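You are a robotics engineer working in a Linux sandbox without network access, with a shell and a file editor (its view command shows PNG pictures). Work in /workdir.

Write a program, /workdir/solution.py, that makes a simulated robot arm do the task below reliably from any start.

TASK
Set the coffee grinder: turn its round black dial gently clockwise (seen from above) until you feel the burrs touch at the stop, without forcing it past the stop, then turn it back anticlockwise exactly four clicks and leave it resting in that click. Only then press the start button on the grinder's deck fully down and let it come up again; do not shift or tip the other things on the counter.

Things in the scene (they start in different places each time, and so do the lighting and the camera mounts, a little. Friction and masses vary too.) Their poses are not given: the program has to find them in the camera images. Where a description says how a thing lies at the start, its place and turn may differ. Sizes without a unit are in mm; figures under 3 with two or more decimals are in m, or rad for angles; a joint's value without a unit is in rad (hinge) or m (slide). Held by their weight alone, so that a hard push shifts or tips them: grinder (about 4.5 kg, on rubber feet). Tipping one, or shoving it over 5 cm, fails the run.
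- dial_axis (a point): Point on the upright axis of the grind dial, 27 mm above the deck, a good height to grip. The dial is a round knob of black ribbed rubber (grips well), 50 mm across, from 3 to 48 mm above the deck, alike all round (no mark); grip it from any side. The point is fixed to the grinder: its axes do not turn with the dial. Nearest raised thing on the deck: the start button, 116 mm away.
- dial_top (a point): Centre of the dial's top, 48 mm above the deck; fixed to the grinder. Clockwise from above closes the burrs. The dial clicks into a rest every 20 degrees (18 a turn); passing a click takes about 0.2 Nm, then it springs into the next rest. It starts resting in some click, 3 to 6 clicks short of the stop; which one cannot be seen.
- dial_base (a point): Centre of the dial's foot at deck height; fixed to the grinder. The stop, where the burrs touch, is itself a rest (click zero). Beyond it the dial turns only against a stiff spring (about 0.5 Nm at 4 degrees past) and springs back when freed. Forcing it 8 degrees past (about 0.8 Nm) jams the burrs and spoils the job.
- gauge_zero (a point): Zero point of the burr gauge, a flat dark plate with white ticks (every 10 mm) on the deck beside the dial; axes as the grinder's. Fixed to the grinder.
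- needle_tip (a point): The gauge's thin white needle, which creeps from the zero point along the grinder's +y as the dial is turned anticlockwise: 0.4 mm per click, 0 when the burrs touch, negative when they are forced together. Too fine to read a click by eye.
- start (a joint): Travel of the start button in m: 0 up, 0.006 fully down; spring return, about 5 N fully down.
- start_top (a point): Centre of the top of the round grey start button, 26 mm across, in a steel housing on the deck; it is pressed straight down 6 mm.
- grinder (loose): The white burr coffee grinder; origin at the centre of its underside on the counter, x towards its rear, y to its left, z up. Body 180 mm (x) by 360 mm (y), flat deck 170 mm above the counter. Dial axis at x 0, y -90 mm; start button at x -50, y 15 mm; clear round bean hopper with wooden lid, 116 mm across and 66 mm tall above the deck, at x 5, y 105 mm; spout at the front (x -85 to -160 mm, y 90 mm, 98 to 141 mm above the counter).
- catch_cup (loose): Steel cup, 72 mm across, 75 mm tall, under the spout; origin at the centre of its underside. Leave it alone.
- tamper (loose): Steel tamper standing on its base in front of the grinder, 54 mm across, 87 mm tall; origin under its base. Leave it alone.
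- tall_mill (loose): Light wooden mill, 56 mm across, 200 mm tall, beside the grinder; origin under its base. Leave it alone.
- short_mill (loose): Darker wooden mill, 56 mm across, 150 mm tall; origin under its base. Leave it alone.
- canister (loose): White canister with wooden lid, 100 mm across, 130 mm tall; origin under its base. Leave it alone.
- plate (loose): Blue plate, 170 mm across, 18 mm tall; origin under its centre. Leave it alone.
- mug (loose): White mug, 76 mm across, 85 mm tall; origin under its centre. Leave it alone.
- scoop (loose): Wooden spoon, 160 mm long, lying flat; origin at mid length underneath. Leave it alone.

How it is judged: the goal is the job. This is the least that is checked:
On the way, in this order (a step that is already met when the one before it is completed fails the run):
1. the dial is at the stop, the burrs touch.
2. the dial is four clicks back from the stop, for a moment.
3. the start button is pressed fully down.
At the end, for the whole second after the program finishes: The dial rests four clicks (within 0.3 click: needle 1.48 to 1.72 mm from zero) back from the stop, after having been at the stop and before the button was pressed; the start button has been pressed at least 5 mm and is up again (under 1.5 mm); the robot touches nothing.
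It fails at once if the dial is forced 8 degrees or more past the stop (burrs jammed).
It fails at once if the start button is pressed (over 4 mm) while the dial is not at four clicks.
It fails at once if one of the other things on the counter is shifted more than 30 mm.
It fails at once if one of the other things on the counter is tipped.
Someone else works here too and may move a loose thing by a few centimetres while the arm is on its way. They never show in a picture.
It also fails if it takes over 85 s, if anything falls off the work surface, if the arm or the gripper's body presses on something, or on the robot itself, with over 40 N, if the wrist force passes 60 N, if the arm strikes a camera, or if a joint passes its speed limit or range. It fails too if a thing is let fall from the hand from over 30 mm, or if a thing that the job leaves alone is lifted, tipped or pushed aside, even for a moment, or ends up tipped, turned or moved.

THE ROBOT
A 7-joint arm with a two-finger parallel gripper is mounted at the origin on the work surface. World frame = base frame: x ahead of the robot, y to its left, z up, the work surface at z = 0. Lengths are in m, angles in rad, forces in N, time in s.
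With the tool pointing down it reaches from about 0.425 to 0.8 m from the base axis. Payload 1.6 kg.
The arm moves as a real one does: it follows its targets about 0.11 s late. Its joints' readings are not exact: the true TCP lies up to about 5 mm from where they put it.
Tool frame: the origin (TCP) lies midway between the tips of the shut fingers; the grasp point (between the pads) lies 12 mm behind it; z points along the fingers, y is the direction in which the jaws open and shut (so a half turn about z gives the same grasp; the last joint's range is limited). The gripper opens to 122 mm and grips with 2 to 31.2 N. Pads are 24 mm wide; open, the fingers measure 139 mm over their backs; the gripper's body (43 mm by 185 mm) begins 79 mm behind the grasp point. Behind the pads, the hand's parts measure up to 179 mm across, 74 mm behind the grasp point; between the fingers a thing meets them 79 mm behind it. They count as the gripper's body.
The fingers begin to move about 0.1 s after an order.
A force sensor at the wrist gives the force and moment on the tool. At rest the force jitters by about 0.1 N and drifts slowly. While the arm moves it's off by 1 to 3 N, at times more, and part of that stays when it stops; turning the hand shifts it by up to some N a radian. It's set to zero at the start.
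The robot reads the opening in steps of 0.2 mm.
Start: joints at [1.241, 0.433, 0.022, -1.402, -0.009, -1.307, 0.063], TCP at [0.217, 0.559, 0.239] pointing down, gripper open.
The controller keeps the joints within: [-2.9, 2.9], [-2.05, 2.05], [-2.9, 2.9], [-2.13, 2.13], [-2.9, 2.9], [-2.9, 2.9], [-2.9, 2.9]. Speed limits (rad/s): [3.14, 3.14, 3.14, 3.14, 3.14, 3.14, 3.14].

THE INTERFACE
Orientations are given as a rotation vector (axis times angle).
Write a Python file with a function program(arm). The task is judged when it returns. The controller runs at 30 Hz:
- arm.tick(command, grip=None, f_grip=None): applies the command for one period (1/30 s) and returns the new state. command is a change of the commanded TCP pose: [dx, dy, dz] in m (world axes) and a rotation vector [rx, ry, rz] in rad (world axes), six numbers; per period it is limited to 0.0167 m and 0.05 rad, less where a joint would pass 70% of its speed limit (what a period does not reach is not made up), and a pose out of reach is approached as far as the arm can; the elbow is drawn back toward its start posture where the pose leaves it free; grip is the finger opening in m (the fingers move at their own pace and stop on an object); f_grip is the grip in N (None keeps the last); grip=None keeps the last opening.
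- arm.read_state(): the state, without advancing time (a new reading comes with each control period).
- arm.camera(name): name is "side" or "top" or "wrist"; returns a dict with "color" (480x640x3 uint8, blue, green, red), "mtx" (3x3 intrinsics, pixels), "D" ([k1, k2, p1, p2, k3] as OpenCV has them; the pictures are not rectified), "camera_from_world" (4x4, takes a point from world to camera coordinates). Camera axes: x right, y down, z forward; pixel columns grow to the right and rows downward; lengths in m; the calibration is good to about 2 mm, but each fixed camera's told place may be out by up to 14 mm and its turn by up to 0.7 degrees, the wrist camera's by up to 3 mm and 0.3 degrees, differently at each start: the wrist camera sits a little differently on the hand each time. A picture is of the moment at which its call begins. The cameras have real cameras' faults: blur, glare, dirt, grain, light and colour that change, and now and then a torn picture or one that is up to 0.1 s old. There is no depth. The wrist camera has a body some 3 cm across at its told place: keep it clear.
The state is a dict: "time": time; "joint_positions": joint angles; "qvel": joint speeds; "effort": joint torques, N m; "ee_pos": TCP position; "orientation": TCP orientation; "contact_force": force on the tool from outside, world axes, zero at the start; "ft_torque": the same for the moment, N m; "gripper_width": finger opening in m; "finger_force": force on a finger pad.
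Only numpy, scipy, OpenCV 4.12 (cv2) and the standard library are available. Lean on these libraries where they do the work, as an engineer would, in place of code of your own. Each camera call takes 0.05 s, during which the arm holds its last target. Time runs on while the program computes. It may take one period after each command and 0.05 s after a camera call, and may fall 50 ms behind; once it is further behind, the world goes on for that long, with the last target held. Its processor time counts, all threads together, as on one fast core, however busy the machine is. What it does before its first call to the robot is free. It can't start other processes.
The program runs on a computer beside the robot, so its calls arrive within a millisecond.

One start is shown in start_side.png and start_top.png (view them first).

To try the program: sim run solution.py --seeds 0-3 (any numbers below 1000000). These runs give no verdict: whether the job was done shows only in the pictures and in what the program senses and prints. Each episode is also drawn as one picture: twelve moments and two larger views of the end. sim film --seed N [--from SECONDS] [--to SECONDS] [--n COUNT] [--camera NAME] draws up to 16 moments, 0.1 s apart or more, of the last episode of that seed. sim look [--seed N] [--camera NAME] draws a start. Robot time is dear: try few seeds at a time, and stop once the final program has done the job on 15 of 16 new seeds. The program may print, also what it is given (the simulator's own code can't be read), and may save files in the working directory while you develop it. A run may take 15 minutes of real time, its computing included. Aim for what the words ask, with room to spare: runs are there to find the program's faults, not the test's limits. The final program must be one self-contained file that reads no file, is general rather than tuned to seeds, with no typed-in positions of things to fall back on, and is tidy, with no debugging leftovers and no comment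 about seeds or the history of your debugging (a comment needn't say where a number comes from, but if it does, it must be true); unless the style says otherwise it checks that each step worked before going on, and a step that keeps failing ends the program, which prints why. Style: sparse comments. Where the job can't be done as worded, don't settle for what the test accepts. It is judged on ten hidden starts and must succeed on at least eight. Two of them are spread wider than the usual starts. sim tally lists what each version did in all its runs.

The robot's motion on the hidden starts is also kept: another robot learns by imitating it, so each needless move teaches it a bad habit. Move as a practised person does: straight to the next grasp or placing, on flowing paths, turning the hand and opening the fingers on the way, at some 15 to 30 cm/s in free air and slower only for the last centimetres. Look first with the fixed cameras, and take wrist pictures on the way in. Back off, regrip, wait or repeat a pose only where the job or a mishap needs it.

View /workdir/start_side.png

View /workdir/start_top.png

```bash
cd /workdir; ls -la; sim --help; sim run --help; sim look --help; nproc; python3 -c "import matplotlib; print(matplotlib.__version__)"
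```

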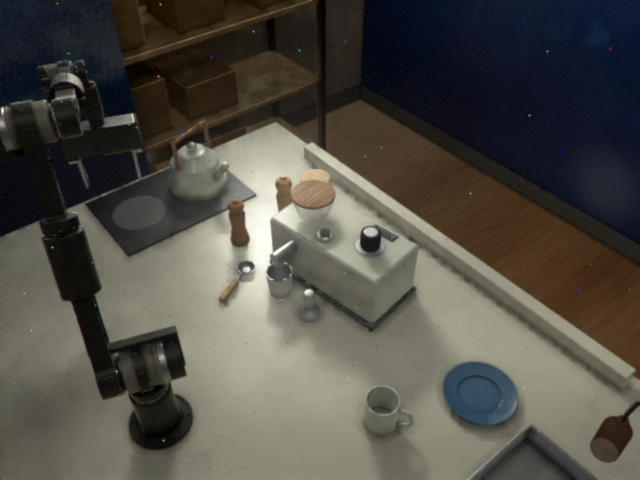

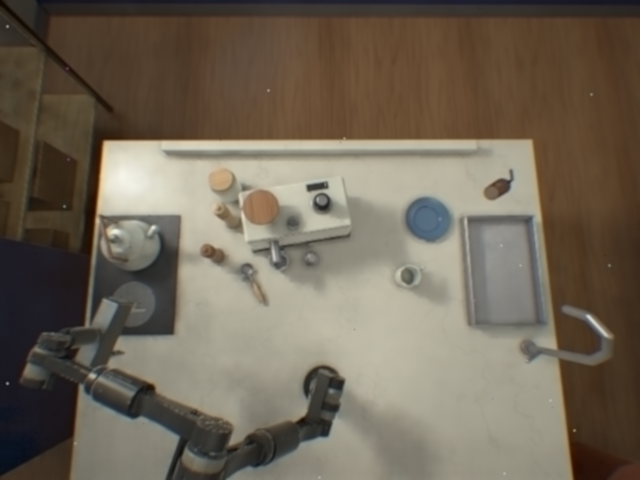

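```text
total 700
drwxr-xr-x  3 agent agent   4096 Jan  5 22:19 .
drwxr-xr-x 23 root  root    4096 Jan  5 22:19 ..
drwxr-xr-x  2 agent agent   4096 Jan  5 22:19 pics
-rw-r--r--  1 agent agent 419584 Jan  1  1970 start_side.png
-rw-r--r--  1 agent agent 278866 Jan  1  1970 start_top.png
usage: sim [-h] {run,look,film,tally} ...

positional arguments:
  {run,look,film,tally}

options:
  -h, --help            show this help message and exit
usage: sim run [-h] [--seeds SEEDS] [--film] program

positional arguments:
  program

options:
  -h, --help     show this help message and exit
  --seeds SEEDS
  --film
usage: sim look [-h] [--seed SEED] [--camera CAMERA]

options:
  -h, --help       show this help message and exit
  --seed SEED
  --camera CAMERA
4
Traceback (most recent call last):
  File "<string>", line 1, in <module>
    import matplotlib; print(matplotlib.__version__)
    ^^^^^^^^^^^^^^^^^
ModuleNotFoundError: No module named 'matplotlib'
```

```bash
cd /workdir; mkdir -p d; cat > grab.py <<'E'
import pickle, time, numpy as np, os
def program(arm):
    o={n:[arm.camera(n) for _ in range(2)] for n in ('side','top','wrist')}
    o['s']=arm.read_state()
    tag='%.5f'%o['top'][0]['camera_from_world'][0,3]
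    pickle.dump(o,open('d/start_%s.pkl'%tag,'wb'))
    print(tag)
E
sim run grab.py --seeds 0-11; ls d pics; python3 - <<'E'
import pickle,glob,numpy as np
np.set_printoptions(precision=4,suppress=True)
for f in glob.glob('d/start*')[:2]:
    o=pickle.load(open(f,'rb'))
    print(o['s'])
    for n in ('side','top','wrist'):
        c=o[n][0];print(n,c['mtx'],c['D'],np.linalg.inv(c['camera_from_world']),sep='\n')
E
```

```text
seed 0: ran (1.6 s)
  peaks (forces smoothed over 0.04 s; joint_speed as a share of its limit): {'wrist_N': 1.16, 'joint_speed': 0.01}
  printed:
    0.01613
seed 1: ran (1.6 s)
  peaks (forces smoothed over 0.04 s; joint_speed as a share of its limit): {'wrist_N': 1.16, 'joint_speed': 0.01}
  printed:
    0.04509
seed 2: ran (1.6 s)
  peaks (forces smoothed over 0.04 s; joint_speed as a share of its limit): {'wrist_N': 1.16, 'joint_speed': 0.01}
  printed:
    0.00324
seed 3: ran (1.6 s)
  peaks (forces smoothed over 0.04 s; joint_speed as a share of its limit): {'wrist_N': 1.16, 'joint_speed': 0.01}
  printed:
    0.01990
seed 4: ran (1.6 s)
  peaks (forces smoothed over 0.04 s; joint_speed as a share of its limit): {'wrist_N': 1.16, 'joint_speed': 0.01}
  printed:
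    0.03009
seed 5: ran (1.6 s)
  peaks (forces smoothed over 0.04 s; joint_speed as a share of its limit): {'wrist_N': 1.16, 'joint_speed': 0.01}
  printed:
    0.02147
seed 6: ran (1.6 s)
  peaks (forces smoothed over 0.04 s; joint_speed as a share of its limit): {'wrist_N': 1.16, 'joint_speed': 0.01}
  printed:
    -0.00220
seed 7: ran (1.6 s)
  peaks (forces smoothed over 0.04 s; joint_speed as a share of its limit): {'wrist_N': 1.16, 'joint_speed': 0.01}
  printed:
    0.01911
seed 8: ran (1.6 s)
  peaks (forces smoothed over 0.04 s; joint_speed as a share of its limit): {'wrist_N': 1.16, 'joint_speed': 0.01}
  printed:
    -0.01553
seed 9: ran (1.6 s)
  peaks (forces smoothed over 0.04 s; joint_speed as a share of its limit): {'wrist_N': 1.16, 'joint_speed': 0.01}
  printed:
    0.03605
seed 10: ran (1.6 s)
  peaks (forces smoothed over 0.04 s; joint_speed as a share of its limit): {'wrist_N': 1.16, 'joint_speed': 0.01}
  printed:
    -0.00253
seed 11: ran (1.6 s)
  peaks (forces smoothed over 0.04 s; joint_speed as a share of its limit): {'wrist_N': 1.16, 'joint_speed': 0.01}
  printed:
    0.03635
12 run
d:
start_-0.00220.pkl
start_-0.00253.pkl
start_-0.01553.pkl
start_0.00324.pkl
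start_0.01613.pkl
start_0.01911.pkl
start_0.01990.pkl
start_0.02147.pkl
start_0.03009.pkl
start_0.03605.pkl
start_0.03635.pkl
start_0.04509.pkl

pics:
{'time': 0.3, 'joint_positions': array([ 1.2399,  0.4423,  0.0258, -1.4026, -0.0059, -1.304 ,  0.0636]), 'qvel': array([-0.0001,  0.0011,  0.0009,  0.0018,  0.0027, -0.0018,  0.0035]), 'effort': array([ -0.1662, -17.4555,  -1.0331,  10.1773,  -0.4063,  -0.1972,
         0.011 ]), 'ee_pos': array([0.2151, 0.5612, 0.2323]), 'orientation': array([ 2.5916,  1.7754, -0.014 ]), 'contact_force': array([-0.0152,  0.1303,  0.1983]), 'ft_torque': array([ 0.0022, -0.0142, -0.0028]), 'finger_force': 0.0, 'gripper_width': 0.12201000000000001}
side
[[608.4      0.     325.6333]
 [  0.     608.4    259.5   ]
 [  0.       0.       1.    ]]
[-0.0055  0.      0.      0.      0.    ]
[[ 0.7904 -0.4313  0.435  -0.145 ]
 [-0.6125 -0.5663  0.5514 -0.7753]
 [ 0.0085 -0.7023 -0.7118  1.1914]
 [ 0.      0.      0.      1.    ]]
top
[[349.6933   0.     320.8467]
 [  0.     349.48   244.4067]
 [  0.       0.       1.    ]]
[0. 0. 0. 0. 0.]
[[-0.0299 -0.9819  0.1868  0.2931]
 [-0.9996  0.0293 -0.0064  0.0284]
 [ 0.0009 -0.1869 -0.9824  1.2952]
 [ 0.      0.      0.      1.    ]]
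wrist
[[487.5467   0.     318.1933]
 [  0.     487.5467 235.6067]
 [  0.       0.       1.    ]]
[0. 0. 0. 0. 0.]
[[ 0.9322 -0.3437 -0.1133  0.2356]
 [-0.3619 -0.8902 -0.2769  0.6396]
 [-0.0057  0.2991 -0.9542  0.3833]
 [ 0.      0.      0.      1.    ]]
{'time': 0.3, 'joint_positions': array([ 1.2399,  0.4424,  0.0258, -1.4025, -0.0059, -1.304 ,  0.0636]), 'qvel': array([-0.0001, -0.0006,  0.0003,  0.0017,  0.0035, -0.0009,  0.003 ]), 'effort': array([ -0.145 , -17.4557,  -1.0565,  10.175 ,  -0.3868,  -0.2176,
        -0.0015]), 'ee_pos': array([0.215 , 0.5612, 0.2323]), 'orientation': array([ 2.5915,  1.7754, -0.014 ]), 'contact_force': array([-0.2091, -0.2403,  0.0968]), 'ft_torque': array([-0.0075, -0.0045,  0.0102]), 'finger_force': 0.0, 'gripper_width': 0.12201000000000001}
side
[[608.4      0.     325.6333]
 [  0.     608.4    259.5   ]
 [  0.       0.       1.    ]]
[-0.0055  0.      0.      0.      0.    ]
[[ 0.7799 -0.4425  0.4427 -0.1566]
 [-0.626  -0.5506  0.5523 -0.7944]
 [-0.0007 -0.7078 -0.7064  1.1713]
 [ 0.      0.      0.      1.    ]]
top
[[349.6933   0.     320.8467]
 [  0.     349.48   244.4067]
 [  0.       0.       1.    ]]
[0. 0. 0. 0. 0.]
[[-0.013  -0.9845  0.1749  0.3009]
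 [-0.9999  0.0126 -0.0034  0.0136]
 [ 0.0011 -0.1749 -0.9846  1.2718]
 [ 0.      0.      0.      1.    ]]
wrist
[[487.5467   0.     318.1933]
 [  0.     487.5467 235.6067]
 [  0.       0.       1.    ]]
[0. 0. 0. 0. 0.]
[[ 0.9322 -0.3438 -0.1129  0.2356]
 [-0.3618 -0.8905 -0.2759  0.6396]
 [-0.0057  0.298  -0.9545  0.384 ]
 [ 0.      0.      0.      1.    ]]
```

```bash
cd /workdir; ls -R "12 run" 2>/dev/null; cat > util.py <<'E'
import pickle,glob,numpy as np,cv2
np.set_printoptions(precision=4,suppress=True,linewidth=150)
TAGS="0.01613 0.04509 0.00324 0.01990 0.03009 0.02147 -0.00220 0.01911 -0.01553 0.03605 -0.00253 0.03635".split()
def start(i): return pickle.load(open('d/start_%s.pkl'%TAGS[i],'rb'))
def mont(ims,n):
    ims=list(ims)
    while len(ims)%n: ims.append(np.zeros_like(ims[0]))
    return np.vstack([np.hstack(ims[i:i+n]) for i in range(0,len(ims),n)])
E
python3 - <<'E'
from util import *
S=[start(i) for i in range(12)]
cv2.imwrite('t.png',mont([cv2.resize(s['top'][0]['color'][130:310,180:420],None,fx=2,fy=2,interpolation=cv2.INTER_CUBIC) for s in S],4))
cv2.imwrite('s.png',mont([cv2.resize(s['side'][0]['color'][140:350,200:480],None,fx=1.7,fy=1.7,interpolation=cv2.INTER_CUBIC) for s in S],4))
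cv2.imwrite('w.png',mont([s['wrist'][0]['color'] for s in S[:2]],2))
E
```

View /workdir/t.png

View /workdir/s.png

View /workdir/w.png

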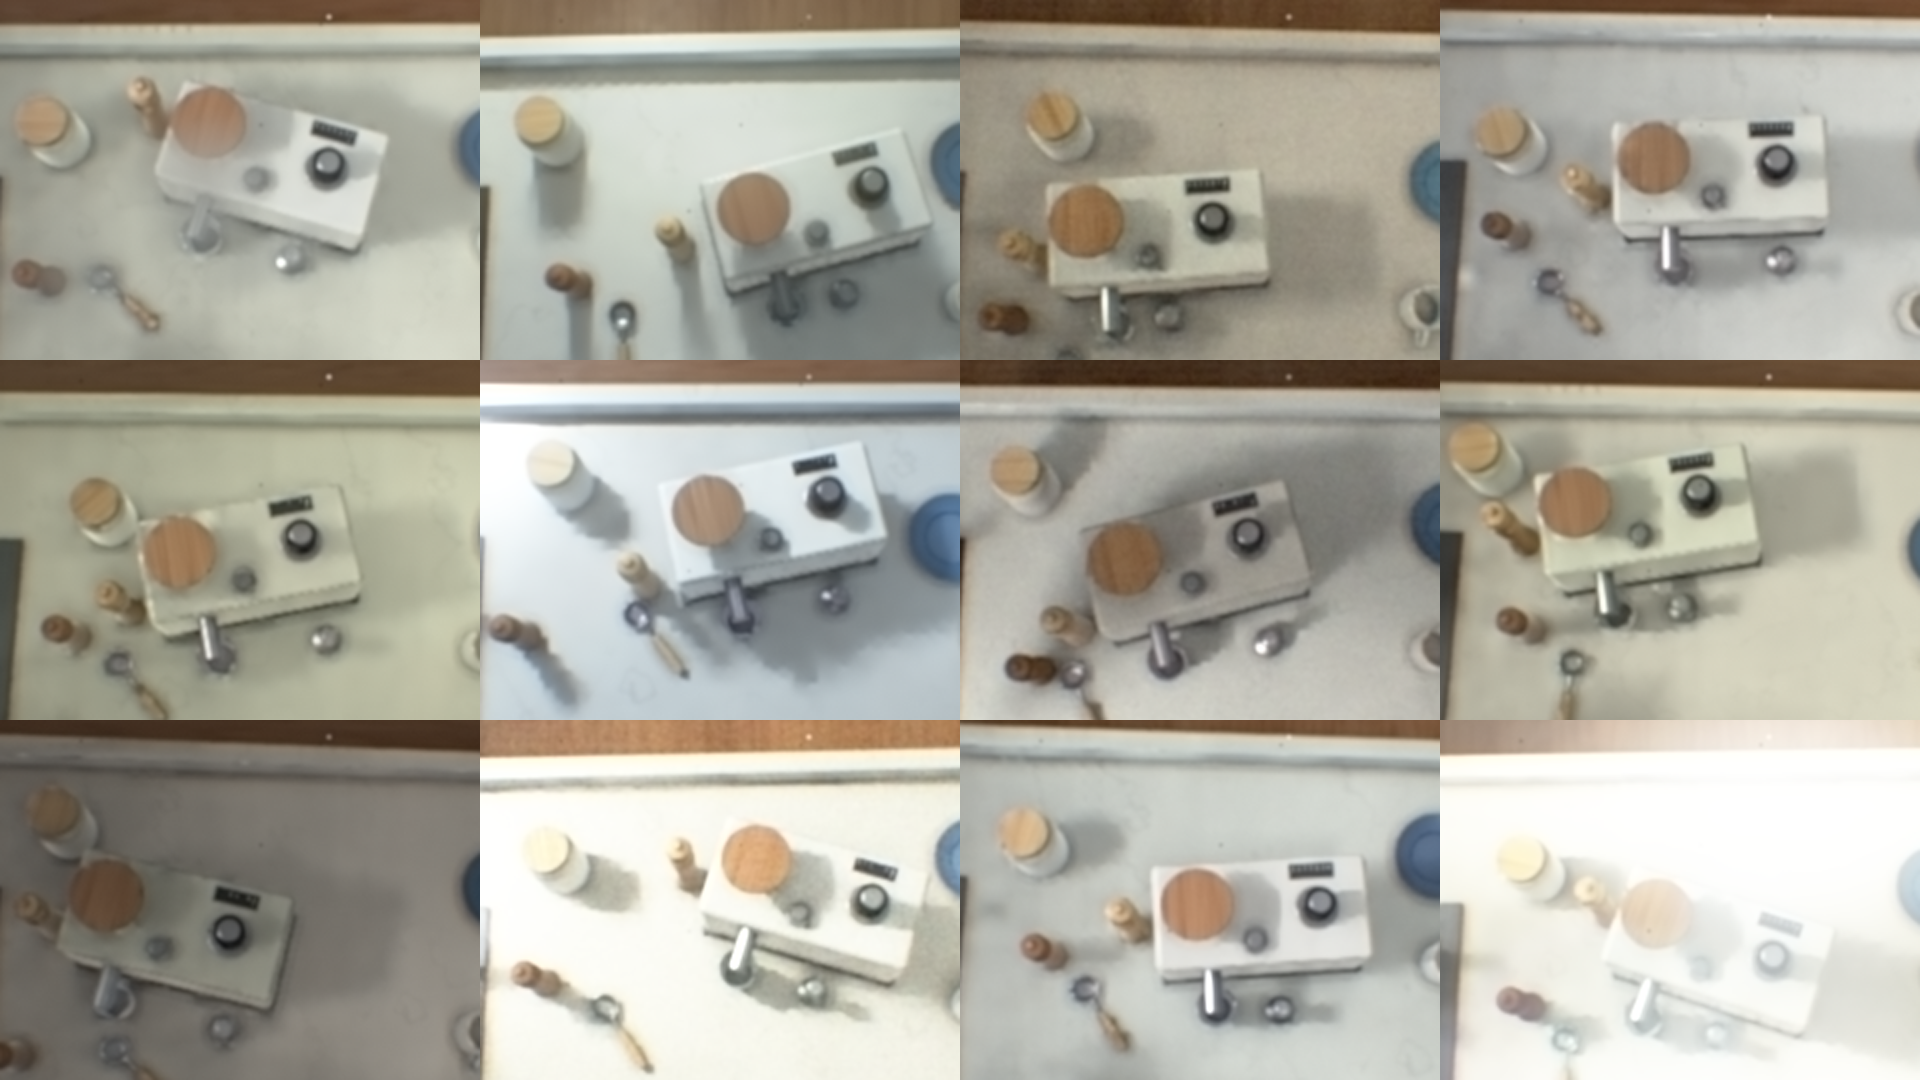

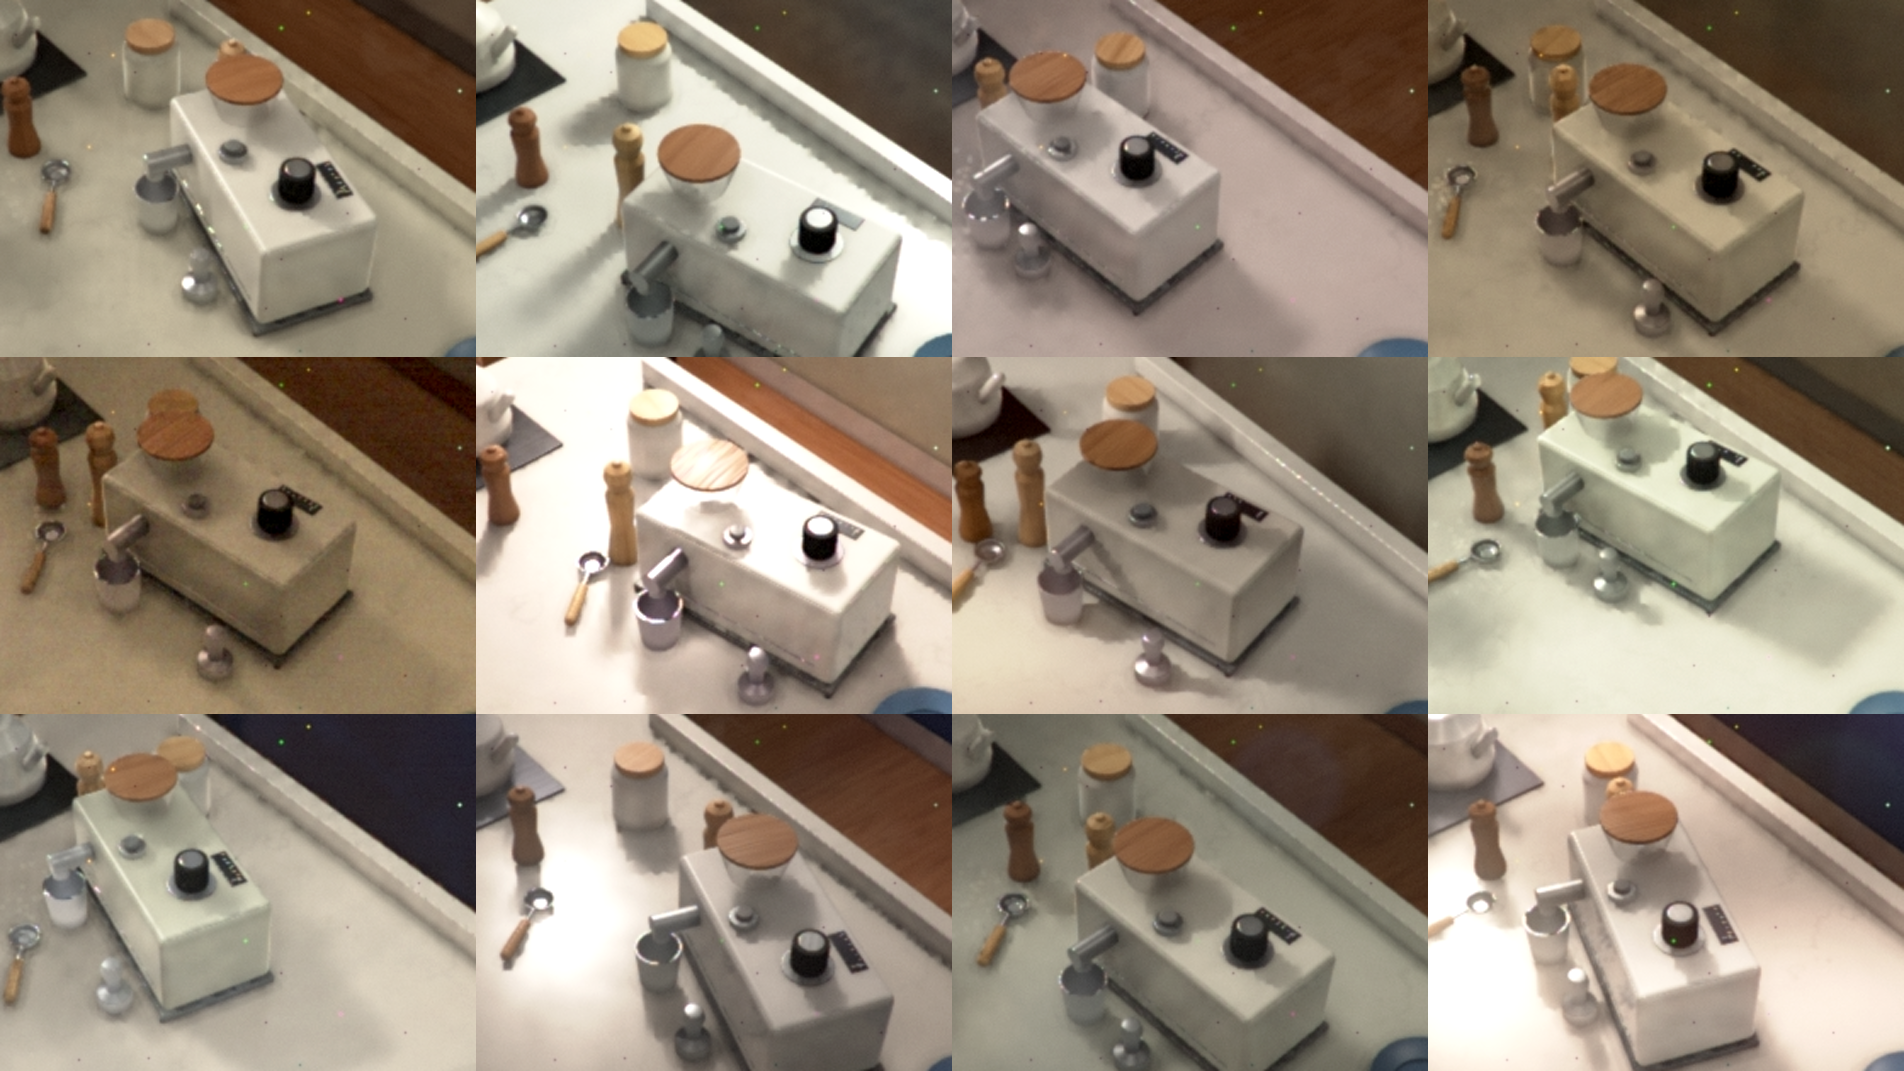

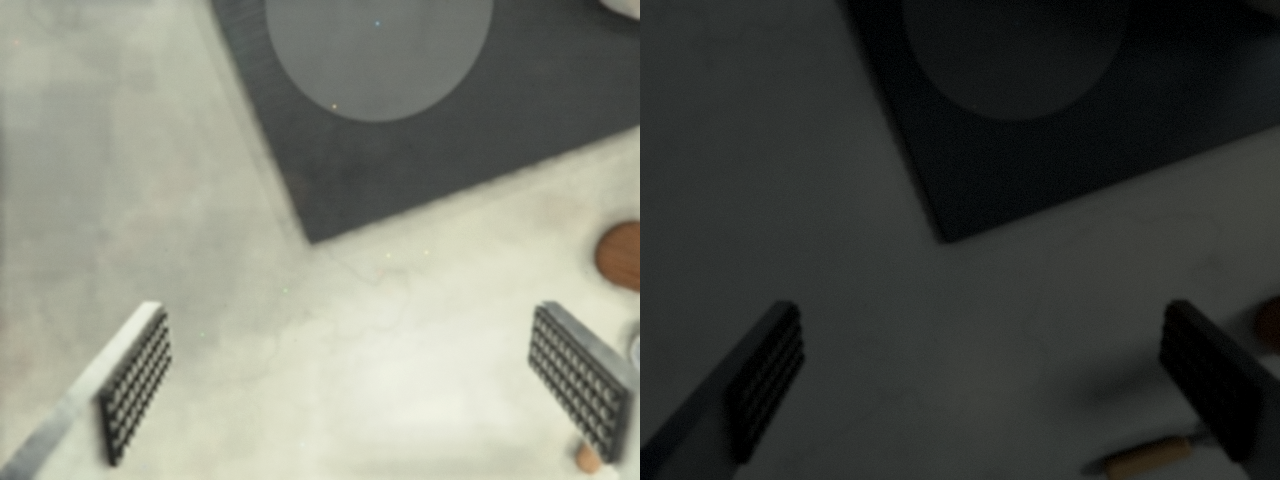

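```bash
cd /workdir; cat > vis.py <<'E'
import cv2
import numpy as np
from scipy.spatial.transform import Rotation

DECK = 0.170
DIAL_R, DIAL_TOP = 0.025, DECK + 0.048
LID_R, LID_TOP = 0.058, DECK + 0.066
BUTTON_R, BUTTON_TOP = 0.013, DECK + 0.014
LID_AT = np.array([0.005, 0.195])
BUTTON_AT = np.array([-0.050, 0.105])


def rot2(a):
    return np.array([[np.cos(a), -np.sin(a)], [np.sin(a), np.cos(a)]])


def project(cam, points):
    T, K = np.asarray(cam["camera_from_world"]), np.asarray(cam["mtx"])
    pixels, _ = cv2.projectPoints(np.asarray(points,float).reshape(-1, 3), cv2.Rodrigues(T[:3, :3])[0], T[:3, 3], K, np.asarray(cam["D"], float))
    return pixels.reshape(np.shape(points)[:-1] + (2,))


def plan_view(cam, image, z, corner, cell, shape):
    plane = np.array([[0, cell, corner[0]], [cell, 0, corner[1]], [0, 0, z], [0, 0, 1]])
    H = cam["mtx"] @ cam["camera_from_world"][:3] @ plane
    return cv2.warpPerspective(image, H, shape[::-1], flags=cv2.INTER_LINEAR | cv2.WARP_INVERSE_MAP, borderMode=cv2.BORDER_REPLICATE)


def disc_score(view, radius):
    gx, gy = cv2.Sobel(view, -1, 1, 0), cv2.Sobel(view, -1, 0, 1)
    size = cv2.magnitude(gx, gy)
    size += size.mean() + 1e-6
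    n = int(radius) + 3
    v, u = np.mgrid[-n:n + 1, -n:n + 1].astype(np.float32)
    r = np.hypot(u, v) + 1e-6
    ring = np.exp(-0.5 * ((r - radius) / 0.7) ** 2)
    ring /= ring.sum() * r
    return cv2.filter2D(gx / size, -1, ring * u) + cv2.filter2D(gy / size, -1, ring * v)


def pose_scores(cam, corner, cell, shape, yaws):
    image = np.log(cv2.GaussianBlur(cam["color"][:, :, 0].astype(np.float32), (0, 0), 0.8) + 10)
    def discs(z, radius):
        return disc_score(plan_view(cam, image, z, corner, cell, shape), radius / cell)
    def shifted(m, by):
        M = np.array([[1, 0, by[1] / cell], [0, 1, by[0] / cell]])
        return cv2.warpAffine(m, M, shape[::-1], flags=cv2.INTER_NEAREST | cv2.WARP_INVERSE_MAP)
    dial = 0.75*(discs(DIAL_TOP-0.004, DIAL_R) + discs(DECK + 0.004, DIAL_R))
    lid = cv2.dilate(discs(LID_TOP-0.002, LID_R),None)
    button = cv2.dilate(discs(BUTTON_TOP-0.003, BUTTON_R+0.002),None)*0.5
    return np.array([dial + shifted(lid, rot2(a) @ LID_AT) + shifted(button, rot2(a) @ BUTTON_AT) for a in yaws])


def find(cams):
    corner, cell, shape = np.array([0.28, -0.42]), 0.004, (160, 230)
    yaws = np.radians(np.arange(-90, 91, 2.5))
    vols = [pose_scores(c, corner, cell, shape, yaws) for c in cams]
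    out=[]
    for v in vols:
        k,i,j=np.unravel_index(v.argmax(),v.shape)
        m=v.max(0); m[max(i-8,0):i+9,max(j-8,0):j+9]=0
        out.append([*(corner+cell*np.array([i,j])),yaws[k],v.max(),m.max()])
    return np.array(out)
E
python3 - <<'E'
from util import *
from vis import *
import time
cv2.setNumThreads(1)
for i in range(12):
    s=start(i);t=time.process_time()
    print(i,find([s['top'][0],s['side'][0]]).ravel(),round(time.process_time()-t,3))
    st=s['s'];T=np.eye(4);T[:3,:3]=Rotation.from_rotvec(st['orientation']).as_matrix();T[:3,3]=st['ee_pos']
    M=np.linalg.inv(s['wrist'][1]['camera_from_world']@T); print('     ',M[:3,3],Rotation.from_matrix(M[:3,:3]).as_rotvec())
def nz(im): return np.clip(im*(140/im.mean()),0,255).astype(np.uint8)
cv2.imwrite('w.png',mont([nz(start(i)['wrist'][0]['color'][270:]) for i in range(12)],3))
E
```

View /workdir/w.png

```text
0 [ 0.572  -0.064  -0.4363  1.6182  1.1792  0.568  -0.068  -0.3054  1.8353  1.1567] 0.157
      [ 0.0794 -0.0099 -0.1522] [-0.2311 -0.2324  1.559 ]
1 [ 0.54   -0.14    0.2182  1.8515  1.7293  0.532  -0.188   0.1745  1.8569  1.3292] 0.052
      [ 0.0794 -0.0099 -0.1522] [-0.2311 -0.2323  1.5589]
2 [0.512  0.064  0.0873 1.6905 1.4127 0.52   0.08   0.1309 1.5415 1.0401] 0.05
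      [ 0.0794 -0.0099 -0.1522] [-0.2311 -0.2323  1.5589]
3 [ 0.56   -0.06   -0.0436  1.7221  1.6244  0.564  -0.068  -0.0436  1.7752  1.4568] 0.065
      [ 0.0794 -0.0099 -0.1524] [-0.2307 -0.232   1.5589]
4 [ 0.548  -0.004   0.0873  1.74    1.5937  0.568  -0.004   0.2618  1.5544  1.2074] 0.054
      [ 0.0794 -0.0099 -0.1522] [-0.2311 -0.2324  1.5589]
5 [ 0.612  -0.096   0.1309  1.8199  1.4136  0.472   0.16   -0.9599  1.1367  1.0953] 0.05
      [ 0.0794 -0.0099 -0.1522] [-0.2311 -0.2324  1.5589]
6 [0.576  0.     0.2618 1.5503 1.5453 0.6    0.016  0.3491 1.7075 1.4326] 0.05
      [ 0.0794 -0.0099 -0.1524] [-0.2307 -0.232   1.559 ]
7 [0.624  0.064  0.1309 1.7923 1.587  0.64   0.092  0.2618 1.6288 1.2116] 0.051
      [ 0.0794 -0.0099 -0.1522] [-0.2311 -0.2323  1.5589]
8 [ 0.512   0.084  -0.2182  1.7048  1.3972  0.504   0.068  -0.2182  1.6662  1.0781] 0.053
      [ 0.0794 -0.0099 -0.1522] [-0.2311 -0.2324  1.5589]
9 [ 0.556  -0.16   -0.3927  1.6827  1.4976  0.536  -0.164  -0.3054  1.2385  1.1053] 0.05
      [ 0.0794 -0.0099 -0.1522] [-0.2311 -0.2324  1.5589]
10 [ 0.376  -0.056  -0.829   1.668   1.6391  0.544  -0.092   0.1309  1.5797  1.158 ] 0.051
      [ 0.0794 -0.0099 -0.1522] [-0.2311 -0.2323  1.5588]
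11 [ 0.384   0.336  -0.6109  1.5267  1.4976  0.484  -0.036  -0.3054  1.5172  1.2654] 0.051
      [ 0.0794 -0.0099 -0.1522] [-0.2311 -0.2323  1.5589]
```

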